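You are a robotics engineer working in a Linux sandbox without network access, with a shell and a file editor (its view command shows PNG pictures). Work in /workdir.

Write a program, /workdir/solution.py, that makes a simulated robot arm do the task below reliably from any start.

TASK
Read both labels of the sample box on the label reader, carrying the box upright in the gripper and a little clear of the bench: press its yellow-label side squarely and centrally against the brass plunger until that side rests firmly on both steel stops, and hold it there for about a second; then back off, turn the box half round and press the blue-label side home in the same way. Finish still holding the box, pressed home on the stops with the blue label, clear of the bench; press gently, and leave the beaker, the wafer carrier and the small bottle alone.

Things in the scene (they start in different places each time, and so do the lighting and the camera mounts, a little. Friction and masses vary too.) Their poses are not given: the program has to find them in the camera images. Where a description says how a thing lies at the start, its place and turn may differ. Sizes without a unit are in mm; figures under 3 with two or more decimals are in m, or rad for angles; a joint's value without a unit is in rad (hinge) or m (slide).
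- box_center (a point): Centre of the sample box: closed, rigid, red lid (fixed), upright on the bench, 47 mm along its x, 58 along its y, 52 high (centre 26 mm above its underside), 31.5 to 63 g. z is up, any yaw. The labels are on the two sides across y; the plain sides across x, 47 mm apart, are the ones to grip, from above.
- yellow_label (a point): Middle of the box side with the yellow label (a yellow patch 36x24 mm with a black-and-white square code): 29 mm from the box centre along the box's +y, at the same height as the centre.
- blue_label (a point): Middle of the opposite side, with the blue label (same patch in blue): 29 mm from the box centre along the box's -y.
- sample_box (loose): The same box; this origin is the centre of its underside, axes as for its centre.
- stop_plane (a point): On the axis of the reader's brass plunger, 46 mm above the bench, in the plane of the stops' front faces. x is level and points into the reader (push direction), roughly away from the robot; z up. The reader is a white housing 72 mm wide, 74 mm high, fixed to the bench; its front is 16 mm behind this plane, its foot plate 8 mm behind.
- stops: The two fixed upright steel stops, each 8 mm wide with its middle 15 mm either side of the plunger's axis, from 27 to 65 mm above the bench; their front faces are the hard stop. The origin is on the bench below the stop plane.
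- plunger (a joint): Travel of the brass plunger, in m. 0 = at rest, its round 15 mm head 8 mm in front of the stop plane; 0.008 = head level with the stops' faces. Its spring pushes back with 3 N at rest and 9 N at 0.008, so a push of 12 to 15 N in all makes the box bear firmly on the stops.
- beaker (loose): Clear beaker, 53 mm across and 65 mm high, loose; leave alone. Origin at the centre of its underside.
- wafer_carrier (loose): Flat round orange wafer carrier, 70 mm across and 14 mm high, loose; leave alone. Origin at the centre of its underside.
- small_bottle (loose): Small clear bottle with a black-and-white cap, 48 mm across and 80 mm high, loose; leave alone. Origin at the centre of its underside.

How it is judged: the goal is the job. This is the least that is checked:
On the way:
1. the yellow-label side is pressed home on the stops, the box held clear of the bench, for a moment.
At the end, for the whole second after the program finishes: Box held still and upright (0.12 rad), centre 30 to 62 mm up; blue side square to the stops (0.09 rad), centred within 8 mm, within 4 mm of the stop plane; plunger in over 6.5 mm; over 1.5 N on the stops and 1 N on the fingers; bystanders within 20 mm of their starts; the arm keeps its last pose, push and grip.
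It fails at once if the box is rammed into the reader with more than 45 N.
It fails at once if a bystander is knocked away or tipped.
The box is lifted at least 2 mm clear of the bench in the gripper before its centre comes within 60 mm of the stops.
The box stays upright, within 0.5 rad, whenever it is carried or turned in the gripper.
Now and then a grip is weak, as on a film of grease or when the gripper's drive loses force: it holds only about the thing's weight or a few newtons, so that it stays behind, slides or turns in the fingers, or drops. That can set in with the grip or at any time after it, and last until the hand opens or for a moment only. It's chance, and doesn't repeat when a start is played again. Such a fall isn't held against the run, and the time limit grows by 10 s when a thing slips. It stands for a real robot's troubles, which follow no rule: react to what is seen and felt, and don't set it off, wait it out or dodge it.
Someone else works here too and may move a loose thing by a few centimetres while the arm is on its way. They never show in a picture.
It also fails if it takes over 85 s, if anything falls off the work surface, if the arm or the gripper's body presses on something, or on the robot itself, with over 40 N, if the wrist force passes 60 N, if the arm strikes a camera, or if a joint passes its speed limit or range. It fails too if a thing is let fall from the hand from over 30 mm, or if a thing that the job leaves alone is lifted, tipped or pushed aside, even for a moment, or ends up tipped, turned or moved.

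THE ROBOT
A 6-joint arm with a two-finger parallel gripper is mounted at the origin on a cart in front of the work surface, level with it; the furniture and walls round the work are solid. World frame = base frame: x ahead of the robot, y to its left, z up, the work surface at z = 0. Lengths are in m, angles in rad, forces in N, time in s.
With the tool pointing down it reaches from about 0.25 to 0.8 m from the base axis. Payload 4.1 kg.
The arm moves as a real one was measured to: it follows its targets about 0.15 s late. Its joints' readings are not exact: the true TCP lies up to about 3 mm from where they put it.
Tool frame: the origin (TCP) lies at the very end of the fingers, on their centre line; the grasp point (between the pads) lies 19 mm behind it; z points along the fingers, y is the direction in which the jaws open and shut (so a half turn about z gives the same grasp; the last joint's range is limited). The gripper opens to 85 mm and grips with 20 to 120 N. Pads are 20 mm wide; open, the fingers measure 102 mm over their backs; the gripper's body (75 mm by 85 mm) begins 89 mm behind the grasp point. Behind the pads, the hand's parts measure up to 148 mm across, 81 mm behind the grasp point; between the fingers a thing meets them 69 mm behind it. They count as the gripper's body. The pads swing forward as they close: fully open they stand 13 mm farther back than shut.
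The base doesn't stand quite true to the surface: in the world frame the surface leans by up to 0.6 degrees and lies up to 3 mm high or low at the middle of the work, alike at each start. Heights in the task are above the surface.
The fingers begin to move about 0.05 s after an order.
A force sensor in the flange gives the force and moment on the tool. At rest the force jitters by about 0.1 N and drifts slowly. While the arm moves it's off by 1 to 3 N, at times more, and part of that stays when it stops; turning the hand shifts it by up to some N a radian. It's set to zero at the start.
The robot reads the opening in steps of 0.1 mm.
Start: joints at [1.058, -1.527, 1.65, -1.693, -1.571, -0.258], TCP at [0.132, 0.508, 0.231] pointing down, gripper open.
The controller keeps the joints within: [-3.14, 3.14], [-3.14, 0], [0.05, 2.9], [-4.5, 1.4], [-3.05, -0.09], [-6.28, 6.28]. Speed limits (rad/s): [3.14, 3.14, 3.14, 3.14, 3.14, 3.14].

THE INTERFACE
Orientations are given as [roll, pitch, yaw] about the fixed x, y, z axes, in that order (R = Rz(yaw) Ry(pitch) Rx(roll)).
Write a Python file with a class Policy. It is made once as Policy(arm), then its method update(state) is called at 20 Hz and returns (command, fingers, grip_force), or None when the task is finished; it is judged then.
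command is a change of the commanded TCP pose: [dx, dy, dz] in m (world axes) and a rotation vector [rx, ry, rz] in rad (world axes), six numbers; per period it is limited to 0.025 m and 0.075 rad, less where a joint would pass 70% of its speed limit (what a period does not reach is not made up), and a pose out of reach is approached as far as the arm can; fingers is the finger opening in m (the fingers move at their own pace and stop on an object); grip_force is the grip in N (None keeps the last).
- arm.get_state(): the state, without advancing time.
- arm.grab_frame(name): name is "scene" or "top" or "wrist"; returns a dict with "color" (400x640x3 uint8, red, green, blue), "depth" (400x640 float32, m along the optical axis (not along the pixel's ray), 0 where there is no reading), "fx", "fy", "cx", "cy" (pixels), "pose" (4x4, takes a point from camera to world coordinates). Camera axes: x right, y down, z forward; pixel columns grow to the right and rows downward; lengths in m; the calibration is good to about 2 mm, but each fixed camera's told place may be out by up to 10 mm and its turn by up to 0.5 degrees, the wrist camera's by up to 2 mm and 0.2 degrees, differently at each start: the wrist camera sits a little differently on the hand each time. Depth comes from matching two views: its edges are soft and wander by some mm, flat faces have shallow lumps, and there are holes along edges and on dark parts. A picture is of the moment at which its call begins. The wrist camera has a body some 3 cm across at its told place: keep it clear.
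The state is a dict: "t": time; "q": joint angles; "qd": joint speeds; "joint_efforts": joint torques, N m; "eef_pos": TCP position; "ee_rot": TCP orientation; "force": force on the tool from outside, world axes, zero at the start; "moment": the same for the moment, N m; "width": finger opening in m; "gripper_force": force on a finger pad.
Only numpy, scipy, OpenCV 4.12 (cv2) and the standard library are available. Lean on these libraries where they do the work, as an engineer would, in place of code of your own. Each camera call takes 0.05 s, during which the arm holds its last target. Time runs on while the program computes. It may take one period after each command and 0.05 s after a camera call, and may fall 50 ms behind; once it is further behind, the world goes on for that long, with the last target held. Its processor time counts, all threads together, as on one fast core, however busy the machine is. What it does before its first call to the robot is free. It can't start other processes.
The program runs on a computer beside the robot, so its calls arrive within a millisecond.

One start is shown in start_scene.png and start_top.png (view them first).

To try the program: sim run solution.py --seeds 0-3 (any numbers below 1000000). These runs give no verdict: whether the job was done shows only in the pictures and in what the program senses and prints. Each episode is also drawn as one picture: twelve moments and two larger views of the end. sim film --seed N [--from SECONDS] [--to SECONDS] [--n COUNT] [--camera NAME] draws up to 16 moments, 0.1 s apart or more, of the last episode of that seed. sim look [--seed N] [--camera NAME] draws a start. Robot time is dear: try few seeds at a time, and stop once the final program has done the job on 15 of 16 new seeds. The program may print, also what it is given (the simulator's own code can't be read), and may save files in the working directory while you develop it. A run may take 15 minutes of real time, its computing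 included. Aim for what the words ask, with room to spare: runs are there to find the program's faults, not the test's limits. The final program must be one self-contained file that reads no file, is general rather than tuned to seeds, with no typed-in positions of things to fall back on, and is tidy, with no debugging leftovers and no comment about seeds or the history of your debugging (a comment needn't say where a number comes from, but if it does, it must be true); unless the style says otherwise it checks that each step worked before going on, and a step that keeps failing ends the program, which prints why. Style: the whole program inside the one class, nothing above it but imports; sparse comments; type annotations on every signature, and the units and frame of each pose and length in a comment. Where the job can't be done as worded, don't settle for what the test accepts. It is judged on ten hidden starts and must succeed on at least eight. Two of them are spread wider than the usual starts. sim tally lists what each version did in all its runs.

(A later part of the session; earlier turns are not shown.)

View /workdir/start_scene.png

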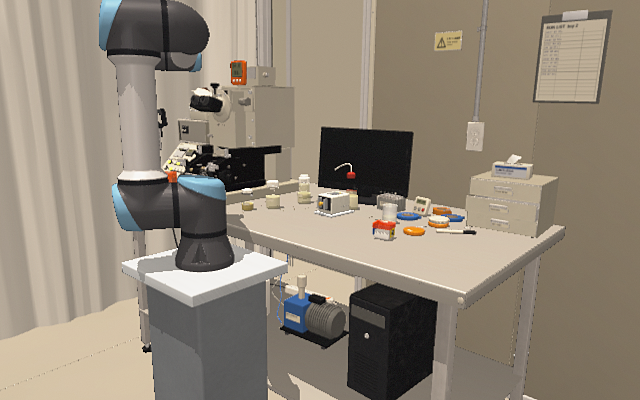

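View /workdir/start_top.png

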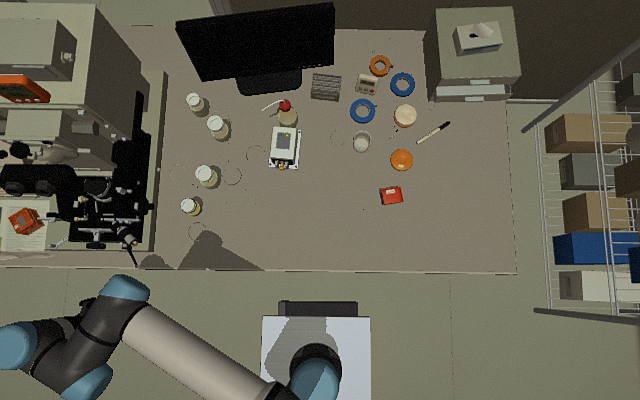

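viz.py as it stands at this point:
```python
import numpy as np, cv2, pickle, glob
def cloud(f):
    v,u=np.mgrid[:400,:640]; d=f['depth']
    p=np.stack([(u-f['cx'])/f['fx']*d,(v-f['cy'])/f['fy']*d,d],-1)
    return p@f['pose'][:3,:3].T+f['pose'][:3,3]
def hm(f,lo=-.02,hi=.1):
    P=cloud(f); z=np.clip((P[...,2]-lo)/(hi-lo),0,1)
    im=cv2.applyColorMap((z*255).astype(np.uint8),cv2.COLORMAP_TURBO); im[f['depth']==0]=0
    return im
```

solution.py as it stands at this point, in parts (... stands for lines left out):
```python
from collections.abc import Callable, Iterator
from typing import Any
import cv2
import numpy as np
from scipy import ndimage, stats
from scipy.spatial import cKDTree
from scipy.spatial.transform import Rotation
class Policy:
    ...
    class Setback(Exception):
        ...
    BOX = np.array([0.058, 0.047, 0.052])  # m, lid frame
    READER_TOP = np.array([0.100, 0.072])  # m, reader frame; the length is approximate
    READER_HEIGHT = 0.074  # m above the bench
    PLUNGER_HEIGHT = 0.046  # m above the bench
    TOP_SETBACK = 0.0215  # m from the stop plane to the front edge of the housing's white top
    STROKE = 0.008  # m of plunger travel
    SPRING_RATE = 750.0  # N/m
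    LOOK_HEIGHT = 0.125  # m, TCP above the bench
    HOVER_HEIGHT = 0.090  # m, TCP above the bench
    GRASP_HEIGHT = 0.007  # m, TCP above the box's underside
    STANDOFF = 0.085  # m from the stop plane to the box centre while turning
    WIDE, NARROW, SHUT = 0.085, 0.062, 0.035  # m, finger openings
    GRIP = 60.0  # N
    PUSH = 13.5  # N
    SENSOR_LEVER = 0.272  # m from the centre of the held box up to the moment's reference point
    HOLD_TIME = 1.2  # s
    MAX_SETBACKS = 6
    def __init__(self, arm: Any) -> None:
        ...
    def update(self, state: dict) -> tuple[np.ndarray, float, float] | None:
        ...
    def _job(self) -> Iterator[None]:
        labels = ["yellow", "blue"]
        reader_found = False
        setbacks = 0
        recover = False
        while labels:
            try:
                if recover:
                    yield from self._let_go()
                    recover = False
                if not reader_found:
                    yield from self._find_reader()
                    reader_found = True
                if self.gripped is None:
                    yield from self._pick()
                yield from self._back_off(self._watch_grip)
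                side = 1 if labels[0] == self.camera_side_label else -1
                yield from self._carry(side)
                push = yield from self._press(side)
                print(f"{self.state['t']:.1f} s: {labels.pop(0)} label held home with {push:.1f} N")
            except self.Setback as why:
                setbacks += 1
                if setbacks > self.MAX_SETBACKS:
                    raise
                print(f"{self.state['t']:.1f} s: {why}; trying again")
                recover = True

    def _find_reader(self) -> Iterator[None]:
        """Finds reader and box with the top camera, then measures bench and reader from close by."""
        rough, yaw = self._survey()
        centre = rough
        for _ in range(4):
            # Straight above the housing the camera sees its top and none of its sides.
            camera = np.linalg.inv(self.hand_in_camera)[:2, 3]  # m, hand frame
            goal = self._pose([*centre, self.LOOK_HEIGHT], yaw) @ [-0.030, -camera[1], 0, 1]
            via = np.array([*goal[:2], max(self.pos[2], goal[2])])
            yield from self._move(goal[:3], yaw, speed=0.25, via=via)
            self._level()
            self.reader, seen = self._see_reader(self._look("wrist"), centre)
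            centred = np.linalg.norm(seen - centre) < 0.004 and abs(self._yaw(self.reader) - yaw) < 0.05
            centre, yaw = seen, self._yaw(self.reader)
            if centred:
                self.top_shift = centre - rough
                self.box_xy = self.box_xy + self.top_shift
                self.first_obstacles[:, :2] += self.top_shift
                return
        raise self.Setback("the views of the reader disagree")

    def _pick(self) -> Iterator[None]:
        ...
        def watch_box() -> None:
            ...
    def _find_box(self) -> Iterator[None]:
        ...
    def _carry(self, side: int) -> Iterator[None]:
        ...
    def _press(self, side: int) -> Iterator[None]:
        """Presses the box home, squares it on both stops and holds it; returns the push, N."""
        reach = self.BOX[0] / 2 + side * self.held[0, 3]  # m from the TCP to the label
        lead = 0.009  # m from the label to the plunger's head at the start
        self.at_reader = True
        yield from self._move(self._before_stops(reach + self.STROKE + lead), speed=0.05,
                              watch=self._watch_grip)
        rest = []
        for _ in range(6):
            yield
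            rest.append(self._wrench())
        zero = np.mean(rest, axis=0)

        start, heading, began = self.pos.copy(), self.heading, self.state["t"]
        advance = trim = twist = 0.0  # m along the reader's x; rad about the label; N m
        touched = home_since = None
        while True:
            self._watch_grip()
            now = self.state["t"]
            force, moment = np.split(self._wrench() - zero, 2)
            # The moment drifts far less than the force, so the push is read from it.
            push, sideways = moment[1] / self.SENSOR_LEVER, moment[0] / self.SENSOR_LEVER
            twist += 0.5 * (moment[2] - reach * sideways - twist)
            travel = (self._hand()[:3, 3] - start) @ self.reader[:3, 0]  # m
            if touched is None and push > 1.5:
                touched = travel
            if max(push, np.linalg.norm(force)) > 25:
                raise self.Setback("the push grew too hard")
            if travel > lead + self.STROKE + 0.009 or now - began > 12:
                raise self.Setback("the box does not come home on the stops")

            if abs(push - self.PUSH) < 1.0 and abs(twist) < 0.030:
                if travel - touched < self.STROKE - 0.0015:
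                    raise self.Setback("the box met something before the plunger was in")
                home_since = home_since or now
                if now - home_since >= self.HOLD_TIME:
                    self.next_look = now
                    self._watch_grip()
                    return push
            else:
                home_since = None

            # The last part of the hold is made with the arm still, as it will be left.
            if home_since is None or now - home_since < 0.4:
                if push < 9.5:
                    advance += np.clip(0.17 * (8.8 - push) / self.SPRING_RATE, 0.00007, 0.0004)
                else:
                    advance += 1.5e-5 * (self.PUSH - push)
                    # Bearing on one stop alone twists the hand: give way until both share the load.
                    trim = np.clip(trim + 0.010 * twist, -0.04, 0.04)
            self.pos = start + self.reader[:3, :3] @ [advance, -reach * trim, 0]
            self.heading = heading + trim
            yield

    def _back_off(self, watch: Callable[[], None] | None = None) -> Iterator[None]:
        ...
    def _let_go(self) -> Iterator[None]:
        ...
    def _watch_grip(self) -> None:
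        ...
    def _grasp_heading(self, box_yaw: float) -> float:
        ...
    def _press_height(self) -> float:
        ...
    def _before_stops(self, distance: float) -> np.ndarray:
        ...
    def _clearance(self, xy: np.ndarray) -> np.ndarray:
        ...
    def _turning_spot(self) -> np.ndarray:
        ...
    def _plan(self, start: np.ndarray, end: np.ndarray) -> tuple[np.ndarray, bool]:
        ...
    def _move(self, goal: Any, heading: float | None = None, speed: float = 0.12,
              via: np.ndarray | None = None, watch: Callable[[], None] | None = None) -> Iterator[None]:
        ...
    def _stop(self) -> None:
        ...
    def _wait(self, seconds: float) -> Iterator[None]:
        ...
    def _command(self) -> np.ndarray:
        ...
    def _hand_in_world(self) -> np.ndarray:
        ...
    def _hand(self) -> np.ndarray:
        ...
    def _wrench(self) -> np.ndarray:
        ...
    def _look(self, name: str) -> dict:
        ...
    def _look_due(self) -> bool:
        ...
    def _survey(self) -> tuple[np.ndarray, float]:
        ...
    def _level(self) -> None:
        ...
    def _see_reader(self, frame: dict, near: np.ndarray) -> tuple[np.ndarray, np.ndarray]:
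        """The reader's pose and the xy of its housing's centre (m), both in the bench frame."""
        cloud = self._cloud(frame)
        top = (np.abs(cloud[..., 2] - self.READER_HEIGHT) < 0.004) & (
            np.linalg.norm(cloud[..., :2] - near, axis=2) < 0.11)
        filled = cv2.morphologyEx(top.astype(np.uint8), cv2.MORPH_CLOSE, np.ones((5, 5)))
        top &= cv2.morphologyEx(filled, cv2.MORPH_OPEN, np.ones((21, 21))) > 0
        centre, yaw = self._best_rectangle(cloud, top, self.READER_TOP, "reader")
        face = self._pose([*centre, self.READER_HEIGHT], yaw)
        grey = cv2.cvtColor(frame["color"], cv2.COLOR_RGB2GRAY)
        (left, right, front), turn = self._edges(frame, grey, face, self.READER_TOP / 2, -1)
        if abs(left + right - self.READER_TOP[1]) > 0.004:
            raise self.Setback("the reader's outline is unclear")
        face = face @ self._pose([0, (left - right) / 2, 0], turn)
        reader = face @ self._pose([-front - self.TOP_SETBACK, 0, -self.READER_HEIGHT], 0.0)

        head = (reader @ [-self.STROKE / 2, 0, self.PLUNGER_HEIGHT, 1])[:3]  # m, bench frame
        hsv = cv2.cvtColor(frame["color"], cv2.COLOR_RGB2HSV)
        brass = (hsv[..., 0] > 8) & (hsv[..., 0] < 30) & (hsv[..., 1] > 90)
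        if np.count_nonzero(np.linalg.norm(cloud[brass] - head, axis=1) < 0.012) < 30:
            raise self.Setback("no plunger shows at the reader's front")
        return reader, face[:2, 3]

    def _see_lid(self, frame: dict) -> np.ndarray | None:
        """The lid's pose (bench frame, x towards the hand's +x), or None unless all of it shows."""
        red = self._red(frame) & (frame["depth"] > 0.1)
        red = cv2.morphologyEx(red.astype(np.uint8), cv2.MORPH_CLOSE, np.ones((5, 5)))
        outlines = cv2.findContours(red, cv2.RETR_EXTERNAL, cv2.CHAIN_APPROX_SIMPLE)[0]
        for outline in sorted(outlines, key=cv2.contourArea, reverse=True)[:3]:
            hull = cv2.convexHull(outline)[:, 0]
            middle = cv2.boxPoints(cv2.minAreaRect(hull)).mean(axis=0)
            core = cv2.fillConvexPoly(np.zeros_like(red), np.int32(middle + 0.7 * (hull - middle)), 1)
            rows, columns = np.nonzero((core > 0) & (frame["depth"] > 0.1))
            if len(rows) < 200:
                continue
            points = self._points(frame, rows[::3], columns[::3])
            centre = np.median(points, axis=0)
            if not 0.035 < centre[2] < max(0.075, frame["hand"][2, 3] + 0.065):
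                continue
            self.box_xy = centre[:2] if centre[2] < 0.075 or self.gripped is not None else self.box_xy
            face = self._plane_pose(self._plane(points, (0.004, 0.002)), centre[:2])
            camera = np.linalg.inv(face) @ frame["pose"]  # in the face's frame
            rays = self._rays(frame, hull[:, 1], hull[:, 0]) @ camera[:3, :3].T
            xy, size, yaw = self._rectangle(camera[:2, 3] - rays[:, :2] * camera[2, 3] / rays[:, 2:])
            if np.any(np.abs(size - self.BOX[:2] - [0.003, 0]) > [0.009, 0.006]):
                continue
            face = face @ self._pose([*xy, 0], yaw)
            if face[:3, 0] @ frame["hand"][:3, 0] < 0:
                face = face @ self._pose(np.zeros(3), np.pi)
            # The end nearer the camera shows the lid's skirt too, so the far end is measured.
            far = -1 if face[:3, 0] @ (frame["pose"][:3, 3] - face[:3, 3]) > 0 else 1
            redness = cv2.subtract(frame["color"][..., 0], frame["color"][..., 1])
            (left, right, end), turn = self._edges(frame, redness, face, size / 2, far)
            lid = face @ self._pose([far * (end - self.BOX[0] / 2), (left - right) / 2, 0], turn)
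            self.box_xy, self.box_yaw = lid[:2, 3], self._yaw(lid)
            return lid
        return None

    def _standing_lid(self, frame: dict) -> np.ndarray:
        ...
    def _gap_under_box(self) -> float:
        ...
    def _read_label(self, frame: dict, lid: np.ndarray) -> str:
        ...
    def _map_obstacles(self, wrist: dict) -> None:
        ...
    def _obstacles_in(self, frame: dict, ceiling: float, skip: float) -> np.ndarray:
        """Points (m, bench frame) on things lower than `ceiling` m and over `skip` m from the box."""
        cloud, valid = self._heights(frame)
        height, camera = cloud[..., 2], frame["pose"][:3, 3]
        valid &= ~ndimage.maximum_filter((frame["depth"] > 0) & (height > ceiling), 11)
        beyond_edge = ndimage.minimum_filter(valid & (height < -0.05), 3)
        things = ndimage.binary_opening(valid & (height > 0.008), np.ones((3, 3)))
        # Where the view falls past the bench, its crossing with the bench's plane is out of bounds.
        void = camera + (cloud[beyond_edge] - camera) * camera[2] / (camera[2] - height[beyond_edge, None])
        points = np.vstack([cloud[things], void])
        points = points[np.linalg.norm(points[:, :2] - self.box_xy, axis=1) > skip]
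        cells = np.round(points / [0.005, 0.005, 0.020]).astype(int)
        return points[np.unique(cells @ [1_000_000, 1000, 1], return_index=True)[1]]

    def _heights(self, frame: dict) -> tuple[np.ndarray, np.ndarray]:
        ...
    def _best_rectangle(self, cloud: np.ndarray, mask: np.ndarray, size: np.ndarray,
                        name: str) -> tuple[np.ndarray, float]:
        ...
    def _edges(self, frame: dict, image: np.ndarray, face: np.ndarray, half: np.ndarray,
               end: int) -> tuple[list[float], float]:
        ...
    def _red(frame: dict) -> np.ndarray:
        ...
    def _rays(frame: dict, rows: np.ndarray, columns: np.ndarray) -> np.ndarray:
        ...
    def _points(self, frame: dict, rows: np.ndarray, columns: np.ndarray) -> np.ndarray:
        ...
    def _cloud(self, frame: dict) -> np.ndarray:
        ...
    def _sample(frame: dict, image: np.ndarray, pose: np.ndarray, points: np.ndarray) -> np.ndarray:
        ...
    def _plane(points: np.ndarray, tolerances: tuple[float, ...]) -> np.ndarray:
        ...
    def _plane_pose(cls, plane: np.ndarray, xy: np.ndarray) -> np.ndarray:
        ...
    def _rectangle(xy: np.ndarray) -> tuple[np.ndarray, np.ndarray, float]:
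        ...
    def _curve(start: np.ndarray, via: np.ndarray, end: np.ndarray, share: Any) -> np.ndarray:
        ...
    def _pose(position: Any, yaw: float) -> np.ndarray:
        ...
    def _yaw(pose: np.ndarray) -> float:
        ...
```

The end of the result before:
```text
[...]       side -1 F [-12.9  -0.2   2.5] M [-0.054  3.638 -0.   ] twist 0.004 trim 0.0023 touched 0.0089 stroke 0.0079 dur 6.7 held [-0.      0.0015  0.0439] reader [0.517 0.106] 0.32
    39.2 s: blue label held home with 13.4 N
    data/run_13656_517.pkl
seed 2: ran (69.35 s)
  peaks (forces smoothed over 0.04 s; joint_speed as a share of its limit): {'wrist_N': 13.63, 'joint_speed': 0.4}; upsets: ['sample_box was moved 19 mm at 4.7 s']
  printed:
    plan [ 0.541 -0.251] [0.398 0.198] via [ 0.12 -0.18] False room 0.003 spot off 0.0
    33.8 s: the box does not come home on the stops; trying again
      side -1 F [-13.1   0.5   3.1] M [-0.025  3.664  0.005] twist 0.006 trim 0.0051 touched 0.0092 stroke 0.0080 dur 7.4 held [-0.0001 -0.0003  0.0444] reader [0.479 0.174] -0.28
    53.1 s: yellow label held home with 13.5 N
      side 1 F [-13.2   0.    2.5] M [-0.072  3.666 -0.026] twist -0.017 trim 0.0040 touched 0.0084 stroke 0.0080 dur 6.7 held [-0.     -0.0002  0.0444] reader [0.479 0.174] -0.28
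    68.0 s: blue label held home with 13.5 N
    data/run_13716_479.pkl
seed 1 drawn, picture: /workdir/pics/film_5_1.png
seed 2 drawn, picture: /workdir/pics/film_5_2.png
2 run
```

```bash
cd /workdir; cat > pl.py <<'E'
from viz import *
import sys
def planim(D):
    a,v,b,O=D['plan']; im=np.full((600,1000,3),255,np.uint8)
    px=lambda p:(int(500-p[1]*900),int(600-(p[0]-.2)*900))
    for p in O[np.argsort(O[:,2])]:
        c=cv2.applyColorMap(np.uint8([[np.clip(p[2]/.12,0,1)*255]]),cv2.COLORMAP_TURBO)[0,0].tolist(); cv2.circle(im,px(p),2,c,-1)
    for s in np.linspace(0,1,30): cv2.circle(im,px((1-s)**2*a+2*s*(1-s)*v+s*s*b),3,(0,0,0),-1)
    return im
if __name__=='__main__':
    cv2.imwrite('m.png',np.vstack([planim(pickle.load(open(f,'rb'))) for f in sys.argv[1:]]))
E
python3 pl.py data/run_*; cat > tr.py <<'E'
from viz import *
import sys
D=pickle.load(open(sys.argv[1],'rb'))
for s in [s for s in D['L'] if 'p' in s and float(sys.argv[2])<s['t']<float(sys.argv[3])][::int(sys.argv[4])]:
    p=s['p']
    if p['push'] is not None: print('%.2f adv %.2f trav %.2f push %.2f side %.2f tw %.3f trim %.4f'%(s['t'],p['advance']*1e3,p['travel']*1e3,p['push'],p['sideways'],p['twist'],p['trim']),p['force'].round(1))
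E
python3 tr.py data/run_13716_479.pkl 20 35 3;echo; python3 tr.py data/run_13656_517.pkl 30 45 2
```

View /workdir/m.png

```text
21.85 adv 1.20 trav 0.05 push 0.02 side 0.01 tw -0.004 trim 0.0000 [ 0.  -0.1 -0.1]
22.05 adv 2.40 trav 1.05 push 0.03 side 0.03 tw -0.005 trim 0.0000 [ 0.4 -0.2  0. ]
22.25 adv 3.60 trav 2.25 push -0.01 side 0.00 tw -0.008 trim 0.0000 [-0.1  0.1  0.2]
22.45 adv 4.80 trav 3.44 push 0.05 side 0.01 tw -0.001 trim 0.0000 [ 0.2 -0.2  0.1]
22.65 adv 6.00 trav 4.65 push 0.03 side 0.01 tw -0.004 trim 0.0000 [ 0.1 -0.5 -0.3]
22.85 adv 7.20 trav 5.85 push 0.01 side 0.03 tw 0.006 trim 0.0000 [ 0.  -0.4  0.1]
23.05 adv 8.40 trav 7.04 push 0.03 side 0.01 tw -0.004 trim 0.0000 [-0.2 -0.2  0.4]
23.25 adv 9.60 trav 8.24 push -0.00 side 0.02 tw 0.005 trim 0.0000 [0.  0.2 0.4]
23.45 adv 10.80 trav 9.24 push 2.89 side 0.03 tw 0.003 trim 0.0000 [-2.9  0.4  0.7]
23.65 adv 12.00 trav 10.21 push 3.99 side -0.03 tw 0.014 trim 0.0000 [-4.1 -0.2  1.1]
23.85 adv 13.20 trav 11.32 push 4.78 side -0.04 tw 0.011 trim 0.0000 [-4.5 -0.1  1.4]
24.05 adv 14.40 trav 12.41 push 5.65 side -0.05 tw 0.014 trim 0.0000 [-5.4 -0.   1.4]
24.25 adv 15.60 trav 13.51 push 6.46 side -0.10 tw 0.006 trim 0.0000 [-6.1 -0.1  1.9]
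24.45 adv 16.71 trav 14.63 push 7.33 side -0.07 tw 0.011 trim 0.0000 [-6.8 -0.3  1.4]
24.65 adv 17.38 trav 15.65 push 8.02 side -0.12 tw 0.014 trim 0.0000 [-7.4 -0.2  1.8]
24.85 adv 17.68 trav 16.31 push 8.55 side -0.16 tw 0.013 trim 0.0000 [-8.  -0.1  1.9]
25.05 adv 17.89 trav 16.62 push 8.76 side -0.12 tw 0.017 trim 0.0000 [-8.3  0.   2.1]
25.25 adv 18.10 trav 16.82 push 8.90 side -0.16 tw 0.012 trim 0.0000 [-8.5 -0.3  1.9]
25.45 adv 18.31 trav 17.04 push 9.07 side -0.20 tw 0.016 trim 0.0000 [-8.6 -0.2  2.1]
25.65 adv 18.50 trav 17.18 push 9.71 side -0.14 tw 0.020 trim 0.0002 [-9.1 -0.6  2.1]
25.85 adv 18.63 trav 17.21 push 11.15 side -0.19 tw 0.037 trim 0.0011 [-10.6  -0.4   2.6]
26.05 adv 18.71 trav 17.24 push 11.98 side -0.27 tw 0.054 trim 0.0025 [-11.4  -0.4   2.6]
26.25 adv 18.77 trav 17.26 push 12.39 side -0.27 tw 0.055 trim 0.0042 [-11.7  -0.6   2.6]
26.45 adv 18.81 trav 17.28 push 12.85 side -0.15 tw -0.002 trim 0.0049 [-12.5  -0.4   2.5]
26.65 adv 18.83 trav 17.28 push 13.10 side -0.12 tw -0.048 trim 0.0039 [-12.5  -0.5   2.4]
26.85 adv 18.84 trav 17.28 push 13.31 side -0.16 tw -0.038 trim 0.0025 [-13.   -0.4   2.6]
27.05 adv 18.84 trav 17.26 push 13.56 side -0.13 tw 0.028 trim 0.0026 [-13.2  -0.7   2.6]
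27.25 adv 18.83 trav 17.26 push 13.63 side -0.08 tw 0.050 trim 0.0040 [-13.5  -0.8   2.8]
27.45 adv 18.83 trav 17.28 push 13.42 side -0.13 tw 0.003 trim 0.0047 [-13.1  -0.7   3. ]
27.65 adv 18.84 trav 17.28 push 13.37 side -0.19 tw -0.044 trim 0.0037 [-12.9  -0.7   2.8]
27.85 adv 18.84 trav 17.27 push 13.48 side -0.17 tw -0.026 trim 0.0026 [-13.   -0.7   2.8]
28.05 adv 18.84 trav 17.26 push 13.66 side -0.11 tw 0.029 trim 0.0029 [-13.2  -0.4   2.9]
28.25 adv 18.83 trav 17.27 push 13.60 side -0.04 tw 0.045 trim 0.0042 [-13.1  -0.5   2.9]
28.45 adv 18.83 trav 17.28 push 13.42 side -0.10 tw -0.008 trim 0.0045 [-13.   -0.2   2.5]
28.65 adv 18.84 trav 17.28 push 13.38 side -0.14 tw -0.045 trim 0.0034 [-12.9  -0.5   2.9]
28.85 adv 18.84 trav 17.27 push 13.48 side -0.12 tw -0.020 trim 0.0024 [-12.8  -0.7   2.9]
29.05 adv 18.84 trav 17.24 push 13.69 side -0.10 tw 0.040 trim 0.0029 [-13.1  -0.6   2.9]
29.25 adv 18.83 trav 17.27 push 13.58 side -0.06 tw 0.047 trim 0.0044 [-13.   -0.4   3.2]
29.45 adv 18.83 trav 17.28 push 13.37 side -0.11 tw -0.016 trim 0.0047 [-12.9  -0.2   2.8]
29.65 adv 18.84 trav 17.29 push 13.36 side -0.18 tw -0.049 trim 0.0035 [-13.1  -0.7   3. ]
29.85 adv 18.84 trav 17.28 push 13.49 side -0.16 tw -0.020 trim 0.0025 [-13.1  -0.4   2.9]
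30.05 adv 18.84 trav 17.27 push 13.67 side -0.08 tw 0.036 trim 0.0030 [-13.5  -0.4   3.2]
30.25 adv 18.83 trav 17.27 push 13.57 side -0.02 tw 0.037 trim 0.0043 [-13.1  -0.4   3. ]
30.45 adv 18.83 trav 17.28 push 13.41 side -0.08 tw -0.011 trim 0.0045 [-12.8  -0.6   2.7]
30.65 adv 18.84 trav 17.28 push 13.40 side -0.15 tw -0.042 trim 0.0035 [-12.9  -0.3   2.8]
30.85 adv 18.84 trav 17.29 push 13.52 side -0.12 tw -0.019 trim 0.0026 [-13.2  -0.5   3. ]
31.05 adv 18.84 trav 17.26 push 13.66 side -0.07 tw 0.034 trim 0.0031 [-13.1  -0.3   3.1]
31.25 adv 18.83 trav 17.27 push 13.57 side -0.04 tw 0.040 trim 0.0044 [-13.1  -0.5   2.8]
31.45 adv 18.83 trav 17.27 push 13.41 side -0.12 tw -0.016 trim 0.0045 [-12.8  -0.2   2.4]
31.65 adv 18.84 trav 17.29 push 13.38 side -0.20 tw -0.047 trim 0.0033 [-12.7  -0.5   2.7]
31.85 adv 18.84 trav 17.27 push 13.54 side -0.13 tw -0.007 trim 0.0025 [-12.9  -0.4   2.9]
32.05 adv 18.83 trav 17.26 push 13.64 side -0.07 tw 0.040 trim 0.0033 [-13.4  -0.4   3.1]
32.25 adv 18.83 trav 17.26 push 13.52 side -0.06 tw 0.030 trim 0.0044 [-13.2  -0.2   2.8]
32.45 adv 18.84 trav 17.29 push 13.36 side -0.08 tw -0.022 trim 0.0042 [-13.   -0.3   2.5]
32.65 adv 18.84 trav 17.28 push 13.43 side -0.21 tw -0.037 trim 0.0031 [-13.1  -0.2   2.9]
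32.85 adv 18.84 trav 17.28 push 13.56 side -0.12 tw -0.001 trim 0.0026 [-13.4  -0.3   3.1]
33.05 adv 18.83 trav 17.27 push 13.65 side -0.06 tw 0.042 trim 0.0036 [-13.   -0.1   3. ]
33.25 adv 18.83 trav 17.27 push 13.53 side -0.08 tw 0.027 trim 0.0047 [-13.1   0.    3. ]
33.45 adv 18.84 trav 17.29 push 13.38 side -0.12 tw -0.032 trim 0.0043 [-13.1  -0.4   2.8]
33.65 adv 18.84 trav 17.26 push 13.41 side -0.18 tw -0.050 trim 0.0028 [-13.2  -0.1   2.9]

32.65 adv 0.80 trav -0.03 push 0.00 side 0.01 tw -0.001 trim 0.0000 [ 0.  -0.  -0.1]
32.80 adv 1.60 trav 0.24 push 0.06 side 0.03 tw -0.004 trim 0.0000 [-0.1  0.1  0.3]
32.90 adv 2.40 trav 1.03 push 0.02 side 0.01 tw -0.004 trim 0.0000 [-0.   0.   0.2]
33.05 adv 3.20 trav 1.97 push 0.00 side 0.02 tw -0.003 trim 0.0000 [-0.1  0.1  0.4]
33.20 adv 4.00 trav 2.54 push 0.02 side -0.01 tw -0.001 trim 0.0000 [-0.2  0.2  0. ]
33.30 adv 4.80 trav 3.43 push 0.02 side 0.03 tw 0.000 trim 0.0000 [0.  0.  0.4]
33.45 adv 5.60 trav 4.36 push -0.00 side -0.02 tw 0.000 trim 0.0000 [-0.1 -0.   0.1]
33.60 adv 6.40 trav 4.92 push -0.02 side -0.00 tw 0.005 trim 0.0000 [0.1 0.1 0.2]
33.70 adv 7.20 trav 5.83 push 0.05 side 0.01 tw 0.001 trim 0.0000 [-0.   0.2  0.2]
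33.85 adv 8.00 trav 6.77 push -0.02 side -0.01 tw 0.001 trim 0.0000 [0.4 0.  0.1]
34.00 adv 8.80 trav 7.33 push -0.01 side 0.02 tw -0.005 trim 0.0000 [0.1 0.1 0. ]
34.10 adv 9.60 trav 8.23 push 0.02 side 0.03 tw 0.000 trim 0.0000 [ 0.1 -0.3 -0.1]
34.25 adv 10.40 trav 8.88 push 3.37 side -0.01 tw 0.004 trim 0.0000 [-3.2  0.   0.4]
34.40 adv 11.20 trav 9.37 push 3.73 side -0.03 tw 0.006 trim 0.0000 [-3.6 -0.1  0.9]
34.50 adv 12.00 trav 10.20 push 4.42 side -0.07 tw 0.004 trim 0.0000 [-4.  0.  1.]
34.65 adv 12.80 trav 11.07 push 5.03 side -0.02 tw 0.003 trim 0.0000 [-4.5  0.   1.2]
34.80 adv 13.60 trav 11.60 push 5.41 side -0.05 tw 0.007 trim 0.0000 [-5.1 -0.1  1.4]
34.90 adv 14.40 trav 12.44 push 6.07 side -0.09 tw 0.007 trim 0.0000 [-5.5 -0.1  1.1]
35.05 adv 15.20 trav 13.32 push 6.74 side -0.07 tw 0.014 trim 0.0000 [-6.2 -0.5  1.6]
35.20 adv 15.99 trav 13.84 push 7.09 side -0.07 tw 0.009 trim 0.0000 [-6.5  0.   1.9]
35.30 adv 16.51 trav 14.66 push 7.77 side -0.07 tw 0.013 trim 0.0000 [-7.4  0.   1.6]
35.45 adv 16.82 trav 15.38 push 8.27 side -0.09 tw 0.015 trim 0.0000 [-7.8  0.1  1.6]
35.60 adv 16.99 trav 15.68 push 8.50 side -0.08 tw 0.011 trim 0.0000 [-8.1 -0.3  1.9]
35.70 adv 17.13 trav 15.96 push 8.71 side -0.10 tw 0.013 trim 0.0000 [-8.5 -0.2  1.5]
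35.85 adv 17.27 trav 16.14 push 8.84 side -0.06 tw 0.013 trim 0.0000 [-8.4  0.3  1.9]
36.00 adv 17.41 trav 16.24 push 8.88 side -0.04 tw 0.011 trim 0.0000 [-8.4  0.2  2.1]
36.10 adv 17.55 trav 16.38 push 9.02 side -0.07 tw 0.012 trim 0.0000 [-8.7  0.   2. ]
36.25 adv 17.69 trav 16.55 push 9.11 side -0.09 tw 0.009 trim 0.0000 [-9.   0.1  2. ]
36.40 adv 17.83 trav 16.63 push 9.26 side -0.09 tw 0.013 trim 0.0000 [-9.1  0.4  2.1]
36.50 adv 17.93 trav 16.69 push 10.39 side -0.12 tw 0.026 trim 0.0005 [-10.1   0.    2.4]
36.65 adv 18.00 trav 16.71 push 11.44 side -0.13 tw 0.035 trim 0.0011 [-11.   -0.2   2.3]
36.80 adv 18.05 trav 16.75 push 12.03 side -0.09 tw 0.053 trim 0.0021 [-11.7   0.1   2.7]
36.90 adv 18.09 trav 16.75 push 12.40 side -0.10 tw 0.043 trim 0.0030 [-11.7  -0.    2.6]
37.05 adv 18.11 trav 16.75 push 12.81 side -0.14 tw 0.015 trim 0.0035 [-12.5  -0.3   2.3]
37.20 adv 18.13 trav 16.76 push 13.17 side -0.10 tw -0.015 trim 0.0034 [-12.6  -0.2   3. ]
37.30 adv 18.13 trav 16.75 push 13.29 side -0.12 tw -0.034 trim 0.0027 [-12.6  -0.    2.8]
37.45 adv 18.14 trav 16.76 push 13.32 side -0.06 tw -0.034 trim 0.0020 [-12.7  -0.2   2.8]
37.60 adv 18.14 trav 16.76 push 13.39 side -0.05 tw -0.015 trim 0.0016 [-12.8   0.1   2.8]
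37.70 adv 18.14 trav 16.77 push 13.49 side -0.08 tw 0.016 trim 0.0018 [-12.9  -0.3   2.7]
37.85 adv 18.14 trav 16.76 push 13.48 side -0.10 tw 0.026 trim 0.0023 [-12.7   0.    2.9]
38.00 adv 18.14 trav 16.76 push 13.52 side -0.09 tw 0.031 trim 0.0029 [-13.1  -0.    2.6]
38.10 adv 18.14 trav 16.75 push 13.52 side -0.15 tw 0.011 trim 0.0032 [-12.6  -0.1   2.9]
38.25 adv 18.14 trav 16.77 push 13.57 side -0.25 tw -0.012 trim 0.0031 [-12.7  -0.3   2.7]
38.40 adv 18.14 trav 16.76 push 13.33 side -0.34 tw -0.025 trim 0.0026 [-12.7  -0.2   2.3]
38.50 adv 18.15 trav 16.75 push 13.32 side -0.33 tw -0.022 trim 0.0023 [-12.7  -0.4   2.5]
38.65 adv 18.15 trav 16.76 push 13.39 side -0.25 tw -0.007 trim 0.0023 [-12.7  -0.    2.5]
38.80 adv 18.15 trav 16.76 push 13.40 side -0.22 tw -0.003 trim 0.0023 [-12.8  -0.1   2.5]
38.90 adv 18.15 trav 16.76 push 13.39 side -0.19 tw 0.000 trim 0.0023 [-12.3  -0.4   2.5]
39.05 adv 18.15 trav 16.76 push 13.37 side -0.19 tw 0.002 trim 0.0023 [-12.3  -0.1   2.7]
39.20 adv 18.15 trav 16.76 push 13.38 side -0.20 tw 0.004 trim 0.0023 [-12.9  -0.2   2.5]
```

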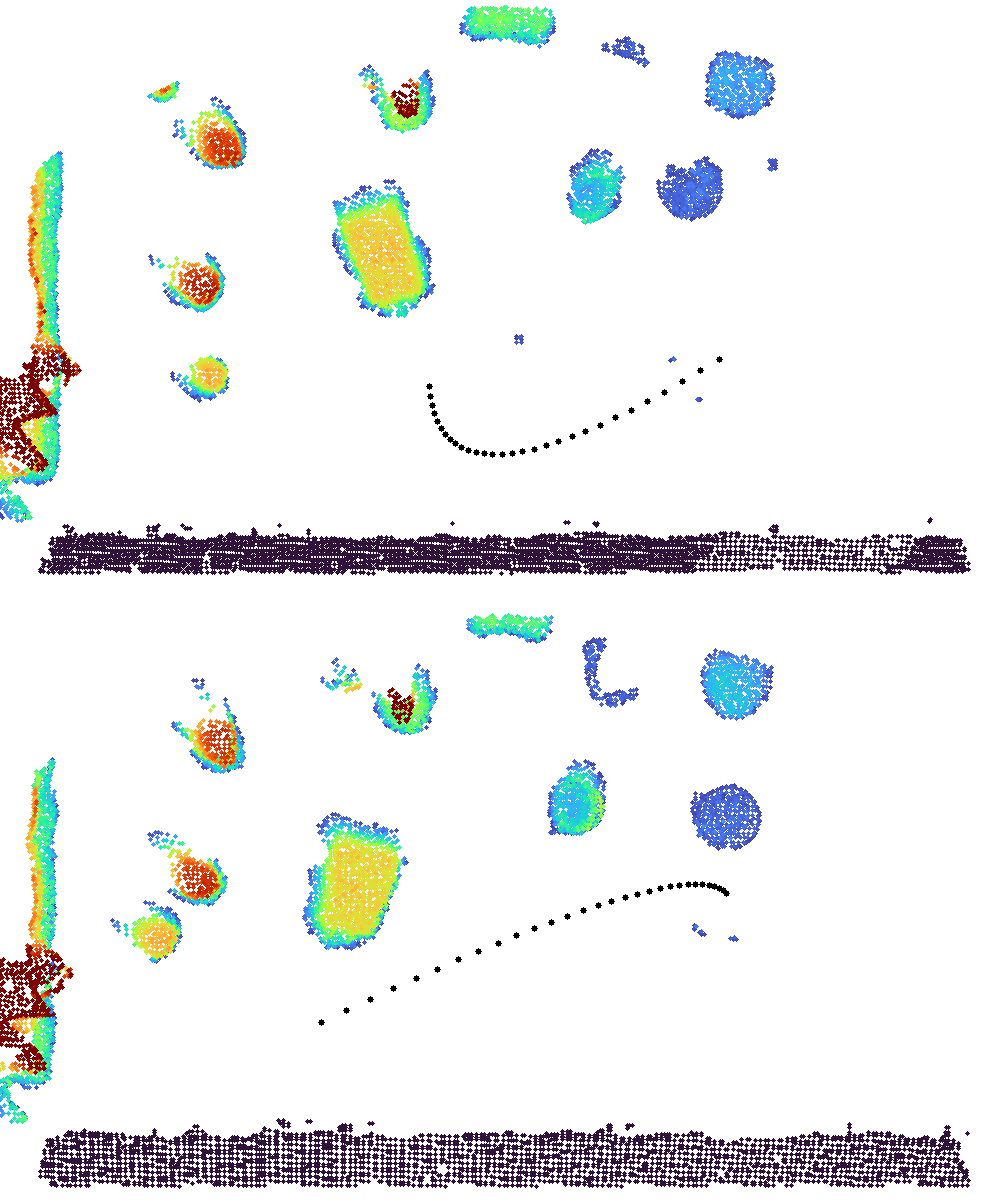

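```bash
cd /workdir; python3 - <<'E'
s=open('solution.py').read()
def rep(a,b):
    global s
    assert s.count(a)==1,a
    s=s.replace(a,b)
rep("""        things = ndimage.binary_opening(valid & (height > 0.008), np.ones((3, 3)))
""","""        things = valid & (height > 0.008) & (np.linalg.norm(cloud[..., :2] - self.box_xy, axis=2) > skip)
        speck = 2 * round(0.006 * frame["fx"] / camera[2]) + 1  # pixels
        filled = cv2.morphologyEx(things.astype(np.uint8), cv2.MORPH_CLOSE, np.ones((3, 3)))
        things &= cv2.morphologyEx(filled, cv2.MORPH_OPEN, np.ones((speck, speck))) > 0
""")
rep("""        points = points[np.linalg.norm(points[:, :2] - self.box_xy, axis=1) > skip]
""","")
rep("""        touched = home_since = None
""","""        trim_gain = 0.008  # rad per N m and period
        touched = home_since = None
""")
rep("""            twist += 0.5 * (moment[2] - reach * sideways - twist)
""","""            twist += 0.7 * (moment[2] - reach * sideways - twist)
""")
rep("""                    trim = np.clip(trim + 0.010 * twist, -0.04, 0.04)
""","""                    # That contact is far stiffer, so the gain drops once it is met.
                    if abs(trim) > 0.0005 and twist * np.sign(trim) < 0.010:
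                        trim_gain = 0.002
                    trim = np.clip(trim + trim_gain * twist, -0.04, 0.04)
""")
rep("now - began > 12","now - began > 14")
open('solution.py','w').write(s)
E
cat solution.py devtail.py > dev.py; rm data/run_*; sim run dev.py --seeds 2-6
```

```text
seed 2: ran (40.35 s)
  peaks (forces smoothed over 0.04 s; joint_speed as a share of its limit): {'wrist_N': 13.47, 'joint_speed': 0.4}; upsets: ['sample_box was moved 19 mm at 4.7 s']
  printed:
    plan [ 0.541 -0.251] [0.398 0.198] via [-0.15  0.09] True room 0.01 spot off 0.0
      side -1 F [-13.3  -0.9   3.2] M [-0.053  3.668 -0.009] twist -0.002 trim 0.0042 touched 0.0091 stroke 0.0081 dur 6.8 held [-0.0002 -0.0003  0.0444] reader [0.479 0.174] -0.28
    26.4 s: yellow label held home with 13.5 N
      side 1 F [-12.7  -0.2   2.6] M [-0.067  3.61  -0.029] twist -0.020 trim 0.0018 touched 0.0085 stroke 0.0080 dur 5.6 held [-0.0001 -0.0002  0.0443] reader [0.479 0.174] -0.28
    39.0 s: blue label held home with 13.3 N
    data/run_13908_479.pkl
seed 3: ran (39.1 s)
  peaks (forces smoothed over 0.04 s; joint_speed as a share of its limit): {'wrist_N': 13.48, 'joint_speed': 0.4}; upsets: ['sample_box was moved 25 mm at 2.6 s']
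  printed:
    plan [ 0.419 -0.102] [0.437 0.13 ] via [-0.18  0.15] True room 0.02 spot off 0.0
      side -1 F [-13.   -0.3   3.7] M [-0.153  3.674 -0.025] twist -0.009 trim 0.0047 touched 0.0055 stroke 0.0081 dur 6.1 held [0.0002 0.0001 0.044 ] reader [0.521 0.136] 0.06
    25.0 s: yellow label held home with 13.5 N
      side 1 F [-13.1  -0.6   3.3] M [-0.167  3.656 -0.039] twist -0.022 trim 0.0057 touched 0.0085 stroke 0.0081 dur 5.9 held [ 0.0001 -0.0001  0.044 ] reader [0.521 0.136] 0.06
    37.8 s: blue label held home with 13.4 N
    data/run_13885_521.pkl
seed 4: ran (35.2 s, 0.05 s of it while the program computed)
  peaks (forces smoothed over 0.04 s; joint_speed as a share of its limit): {'wrist_N': 13.7, 'joint_speed': 0.4}
  printed:
    plan [ 0.48  -0.199] [0.525 0.136] via [0. 0.] True room 0.029 spot off 0.0
      side 1 F [-13.3  -0.5   3.5] M [-0.136  3.67   0.009] twist 0.024 trim -0.0053 touched 0.0091 stroke 0.0080 dur 6.1 held [ 0.0002 -0.      0.0444] reader [0.607 0.112] -0.28
    20.9 s: yellow label held home with 13.5 N
      side -1 F [-13.6  -0.7   2.4] M [-0.134  3.669 -0.008] twist 0.006 trim -0.0057 touched 0.0055 stroke 0.0080 dur 6.2 held [ 0.0004 -0.0001  0.0444] reader [0.607 0.112] -0.28
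    33.9 s: blue label held home with 13.5 N
    data/run_13888_606.pkl
seed 5: ran (36.55 s)
  peaks (forces smoothed over 0.04 s; joint_speed as a share of its limit): {'wrist_N': 13.52, 'joint_speed': 0.55}
  printed:
    plan [ 0.479 -0.106] [0.513 0.165] via [0. 0.] True room 0.041 spot off 0.0
      side -1 F [-13.   -0.4   3. ] M [-0.171  3.669 -0.007] twist 0.008 trim -0.0011 touched 0.0029 stroke 0.0080 dur 5.7 held [ 0.0002 -0.0005  0.0442] reader [0.597 0.153] -0.14
    21.9 s: yellow label held home with 13.5 N
      side 1 F [-13.   -0.6   2.4] M [-0.105  3.69  -0.015] twist -0.005 trim 0.0030 touched 0.0085 stroke 0.0080 dur 6.5 held [-0.     -0.0005  0.0442] reader [0.597 0.153] -0.14
    35.2 s: blue label held home with 13.6 N
    data/run_13890_597.pkl
seed 6: ran (35.95 s)
  peaks (forces smoothed over 0.04 s; joint_speed as a share of its limit): {'wrist_N': 13.32, 'joint_speed': 0.46}
  printed:
    plan [ 0.573 -0.151] [0.577 0.009] via [0. 0.] True room 0.036 spot off 0.0
      side -1 F [-13.3  -0.4   2.4] M [-0.094  3.674 -0.01 ] twist 0.000 trim 0.0035 touched 0.0072 stroke 0.0080 dur 6.5 held [ 0.0002 -0.0005  0.0446] reader [0.662 0.002] -0.08
    22.0 s: yellow label held home with 13.5 N
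      side 1 F [-13.1  -0.3   3. ] M [-0.096  3.656 -0.025] twist -0.014 trim 0.0024 touched 0.0090 stroke 0.0080 dur 5.8 held [ 0.0001 -0.0006  0.0446] reader [0.662 0.002] -0.08
    34.6 s: blue label held home with 13.4 N
    data/run_13962_661.pkl
seed 2 drawn, picture: /workdir/pics/film_10_2.png
seed 3 drawn, picture: /workdir/pics/film_10_3.png
seed 4 drawn, picture: /workdir/pics/film_10_4.png
seed 5 drawn, picture: /workdir/pics/film_10_5.png
seed 6 drawn, picture: /workdir/pics/film_10_6.png
5 run
```

```bash
cd /workdir; python3 pl.py data/run_13908* data/run_13885* data/run_13962*
```

View /workdir/m.png

View /workdir/pics/film_10_6.png

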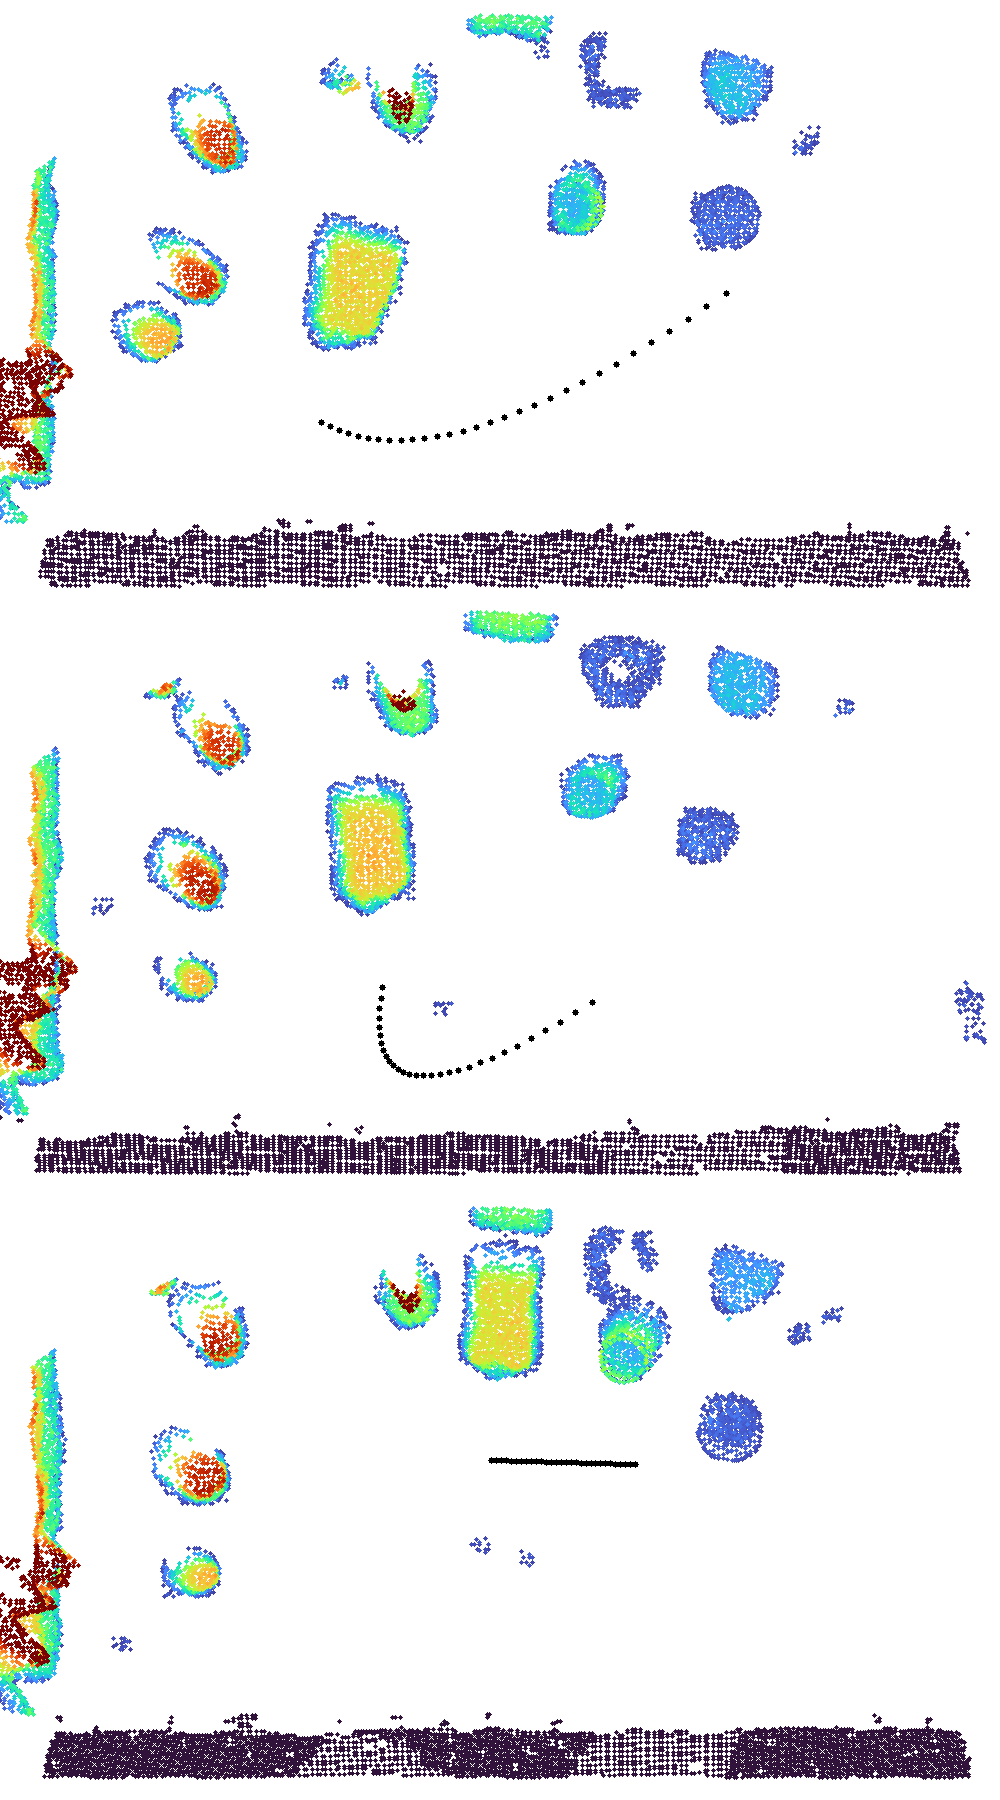

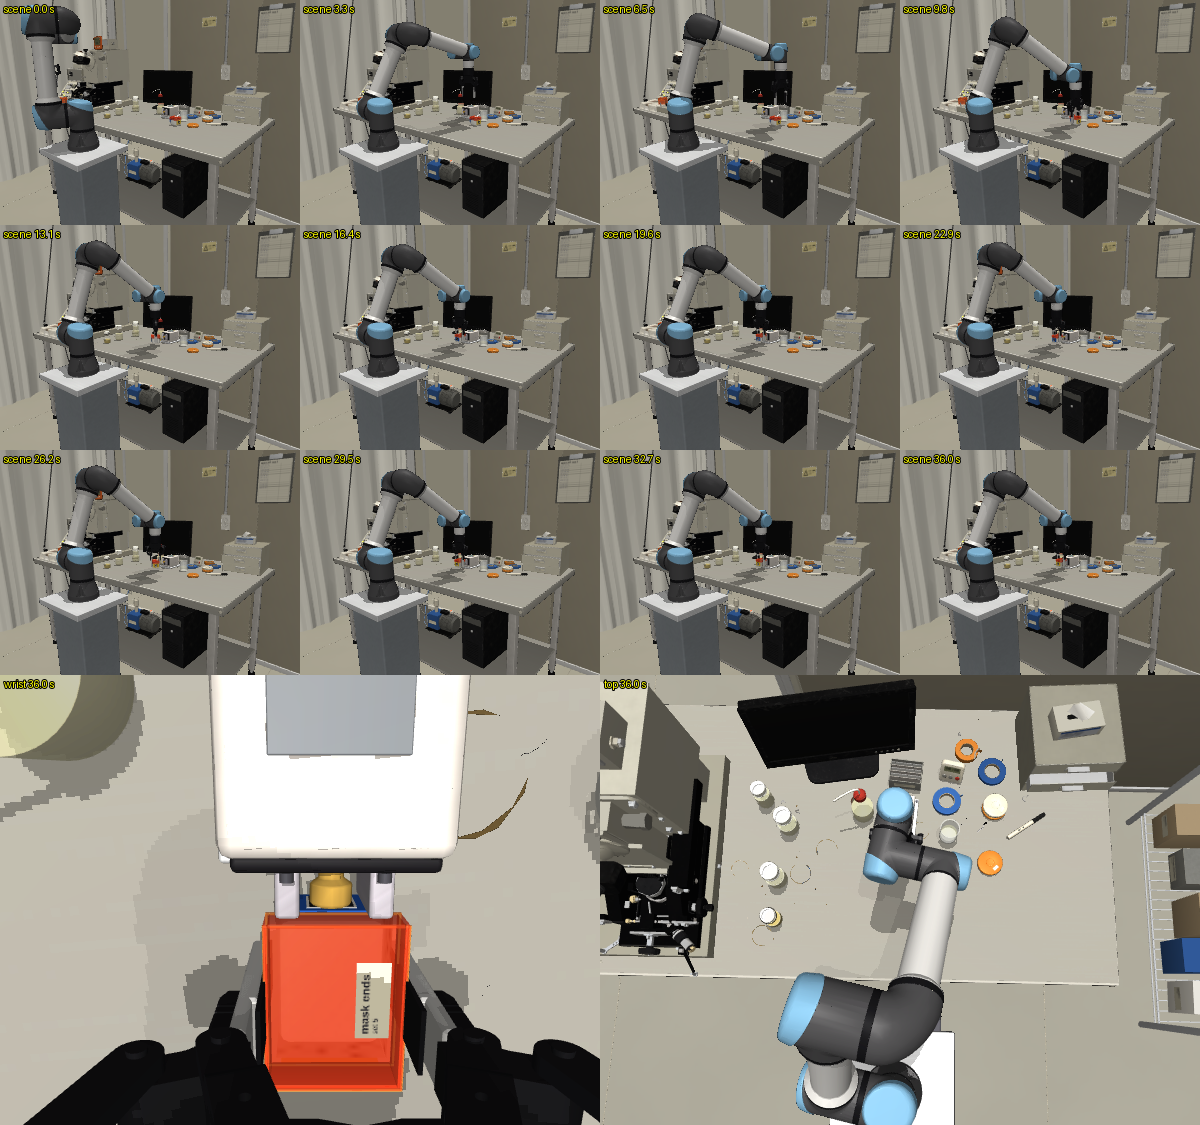

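```bash
cd /workdir; python3 - <<'E'
s=open('solution.py').read()
def rep(a,b):
    global s
    assert s.count(a)==1,a
    s=s.replace(a,b)
rep("round(0.006 * frame","round(0.009 * frame")
rep("lead = 0.009  #","lead = 0.012  #")
rep("travel > lead + self.STROKE + 0.009","travel > lead + self.STROKE + 0.010")
rep("""        if abs(left + right - self.READER_TOP[1]) > 0.004:
            raise self.Setback("the reader's outline is unclear")
""","""        if abs(left + right - self.READER_TOP[1]) > 0.003 or abs(turn) > 0.05:
            # Shadows have spoilt the edges, so the coarser outline from depth stands.
            left, right, front, turn = 0.0, 0.0, self.READER_TOP[0] / 2, 0.0
""")
rep("""            if not 0.035 < centre[2] < max(0.075, frame["hand"][2, 3] + 0.065):
                continue
            self.box_xy = centre[:2] if centre[2] < 0.075 or self.gripped is not None else self.box_xy
""","""            ceiling = 0.075 if self.gripped is None else frame["hand"][2, 3] + 0.065  # m
            if not 0.035 < centre[2] < ceiling:
                continue
            self.box_xy = centre[:2]
""")
rep("""        labels = ["yellow", "blue"]
        reader_found = False
""","""        labels = ["yellow", "blue"]
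        rough_reader = None
        reader_found = False
""")
rep("""                if not reader_found:
                    yield from self._find_reader()
""","""                if rough_reader is None:
                    rough_reader = self._survey()
                if not reader_found:
                    yield from self._find_reader(*rough_reader)
""")
rep('''    def _find_reader(self) -> Iterator[None]:
        """Finds reader and box with the top camera, then measures bench and reader from close by."""
        rough, yaw = self._survey()
''','''    def _find_reader(self, rough: np.ndarray, yaw: float) -> Iterator[None]:
        """Measures bench and reader from above the housing's `rough` centre (m, bench frame)."""
''')
open('solution.py','w').write(s)
E
cat > off3.py <<'E'
from viz import *
import sys
from solution import Policy
from scipy import ndimage
np.set_printoptions(precision=4,suppress=True,linewidth=190)
class P(Policy):
    def __init__(s): s.gripped=None; s.box_xy=np.zeros(2)
    def _look(s,n): return s.fr
    def _best_rectangle(s,cloud,mask,size,name):
        l,n=ndimage.label(mask); F=[s._rectangle(cloud[l==i][:,:2]) for i in range(1,n+1)]
        m=np.array([np.abs(f[1]/size-1).max() for f in F]); s.o.append(f'{name} {np.sort(m)[:2].round(2)} {F[m.argmin()][1]}')
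        return super()._best_rectangle(cloud,mask,size,name)
    def _edges(s,*a):
        r=super()._edges(*a); s.e=r; return r
p=P()
for fn in sorted(glob.glob('data/run_*')):
    D=pickle.load(open(fn,'rb')); print(fn); 
    for t,who,name,f in D['F']:
        p.o=[];p.fr=f
        if who=='_survey': c,y=p._survey(); print('  ',p.o,round(y,2))
        if who=='_find_reader':
            r,c=p._see_reader(f,c); hsv=cv2.cvtColor(f['color'],cv2.COLOR_RGB2HSV); cl=p._cloud(f)
            near=np.linalg.norm(cl-(r@[-.004,0,.046,1])[:3],axis=2)<.012
            b=(hsv[...,0]>8)&(hsv[...,0]<30)&(hsv[...,1]>90)&near
            print('  ',p.o,np.array(p.e[0]),round(p.e[1],4),r[:2,3],round(p._yaw(r),4),'brass',b.sum(),np.median(hsv[b],axis=0),((np.linalg.inv(r)@[*cl[b].mean(0),1])[1]*1e3).round(1))
    for t,who,name,f in [x for x in D['F'] if x[1]=='_pick'][-1:]:
        l=p._see_lid(f); hsv=cv2.cvtColor(f['color'],cv2.COLOR_RGB2HSV); r=p._red(f)
        a,d=np.meshgrid(np.outer([-1,1],np.linspace(.011,.016,6)),np.linspace(.018,.034,9)); pa=np.stack([a*0+.029,a,-d],-1)
        R,G,B=(p._sample(f,f['color'][...,i],l,pa) for i in range(3))
        print('   label',np.median((np.minimum(R,G)-B)/(R+G+B+1)).round(2),np.median(R).round(),np.median(G).round(),np.median(B).round(),'lid hsv',np.percentile(hsv[r],[5,50,95],axis=0).T.tolist())
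    sl=np.array([[np.linalg.norm((np.linalg.inv(s['gripped'])@s['held'])[:3,3]),np.arccos(np.clip((np.trace((np.linalg.inv(s['gripped'])@s['held'])[:3,:3])-1)/2,-1,1))] for s in D['L'] if s['gripped'] is not None])
    print('   max slip',sl.max(0))
E
python3 off3.py
```

```text
data/run_13885_521.pkl
   ['box [0.08 0.91] [0.0532 0.0453]', 'reader [0.16 0.58] [0.1042 0.0603]'] 0.11
   ['reader [0.04 1.  ] [0.0996 0.0688]'] [0.0343 0.0364 0.0467] -0.0061 [0.5214 0.1349] 0.0619 brass 437 [ 19. 138.  86.] 1.0
   ['reader [0.04 1.  ] [0.0988 0.0689]'] [0.0347 0.0355 0.0464] 0.0 [0.5214 0.1356] 0.0626 brass 397 [ 19. 138.  86.] 0.6
   label -0.4 18.0 37.0 69.0 lid hsv [[3.0, 4.0, 6.0], [164.0, 180.0, 196.0], [117.0, 193.0, 208.0]]
   max slip [0.0002 0.0087]
data/run_13888_606.pkl
   ['box [0.02 1.  ] [0.0591 0.0472]', 'reader [0.08 0.54] [0.106  0.0664]'] -0.22
   ['reader [0.04 1.  ] [0.101  0.0692]'] [0.0343 0.0341 0.0467] -0.0015 [0.6036 0.1123] -0.2793 brass 340 [ 18. 135. 123.] 0.4
   ['reader [0.04] [0.0998 0.0691]'] [0.0341 0.0345 0.0469] 0.0028 [0.6039 0.113 ] -0.2846 brass 339 [ 18. 137. 137.] -0.6
   label 0.19 79.0 65.0 32.0 lid hsv [[3.0, 5.0, 6.0], [162.0, 175.0, 198.0], [100.0, 157.0, 168.0]]
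   max slip [0.0004 0.0062]
data/run_13890_597.pkl
   ['box [0.06 1.  ] [0.0604 0.0442]', 'reader [0.1 0.6] [0.0941 0.065 ]'] -0.19
   ['reader [0.04] [0.1004 0.0688]'] [0.0343 0.0343 0.0463] 0.0053 [0.5937 0.1535] -0.1478 brass 339 [ 19. 146. 123.] -0.6
   ['reader [0.05 1.  ] [0.0999 0.0687]'] [0.0342 0.0346 0.0465] 0.0045 [0.5939 0.1535] -0.1451 brass 320 [ 19.  145.5 122. ] -0.4
   label -0.42 18.0 35.0 68.0 lid hsv [[4.0, 5.0, 6.0], [165.0, 176.0, 194.0], [114.0, 219.0, 226.0]]
   max slip [0.0003 0.0118]
data/run_13908_479.pkl
   ['box [0.08 1.  ] [0.0624 0.0464]', 'reader [0.04 0.48] [0.0963 0.0695]'] -0.07
   ['reader [0.03] [0.1012 0.0697]'] [0.0371 0.0345 0.0462] -0.0145 [0.4794 0.1748] -0.2779 brass 365 [ 18. 143. 162.] -1.2
   ['reader [0.05 1.  ] [0.1004 0.0687]'] [0.0347 0.0344 0.0462] -0.0037 [0.4792 0.174 ] -0.2819 brass 393 [ 18. 142. 163.] 0.1
   label -0.45 13.0 28.0 57.0 lid hsv [[3.0, 4.0, 6.0], [158.0, 178.0, 200.0], [103.0, 174.0, 192.0]]
   max slip [0.0003 0.0091]
data/run_13962_661.pkl
   ['box [0.07 1.  ] [0.0563 0.0436]', 'reader [0.22 0.68] [0.0953 0.0559]'] -0.03
   ['reader [0.04] [0.101 0.069]'] [0.0343 0.0344 0.0469] 0.0049 [0.6587 0.0026] -0.0859 brass 371 [ 20. 143.  88.] -0.2
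   ['reader [0.03 1.  ] [0.0999 0.0699]'] [0.0342 0.0347 0.0465] 0.0 [0.6584 0.0025] -0.0803 brass 344 [ 19. 143.  88.] -0.2
   label -0.47 12.0 27.0 57.0 lid hsv [[3.0, 5.0, 6.0], [165.0, 178.0, 203.0], [100.0, 160.0, 171.0]]
   max slip [0.0003 0.0098]
```

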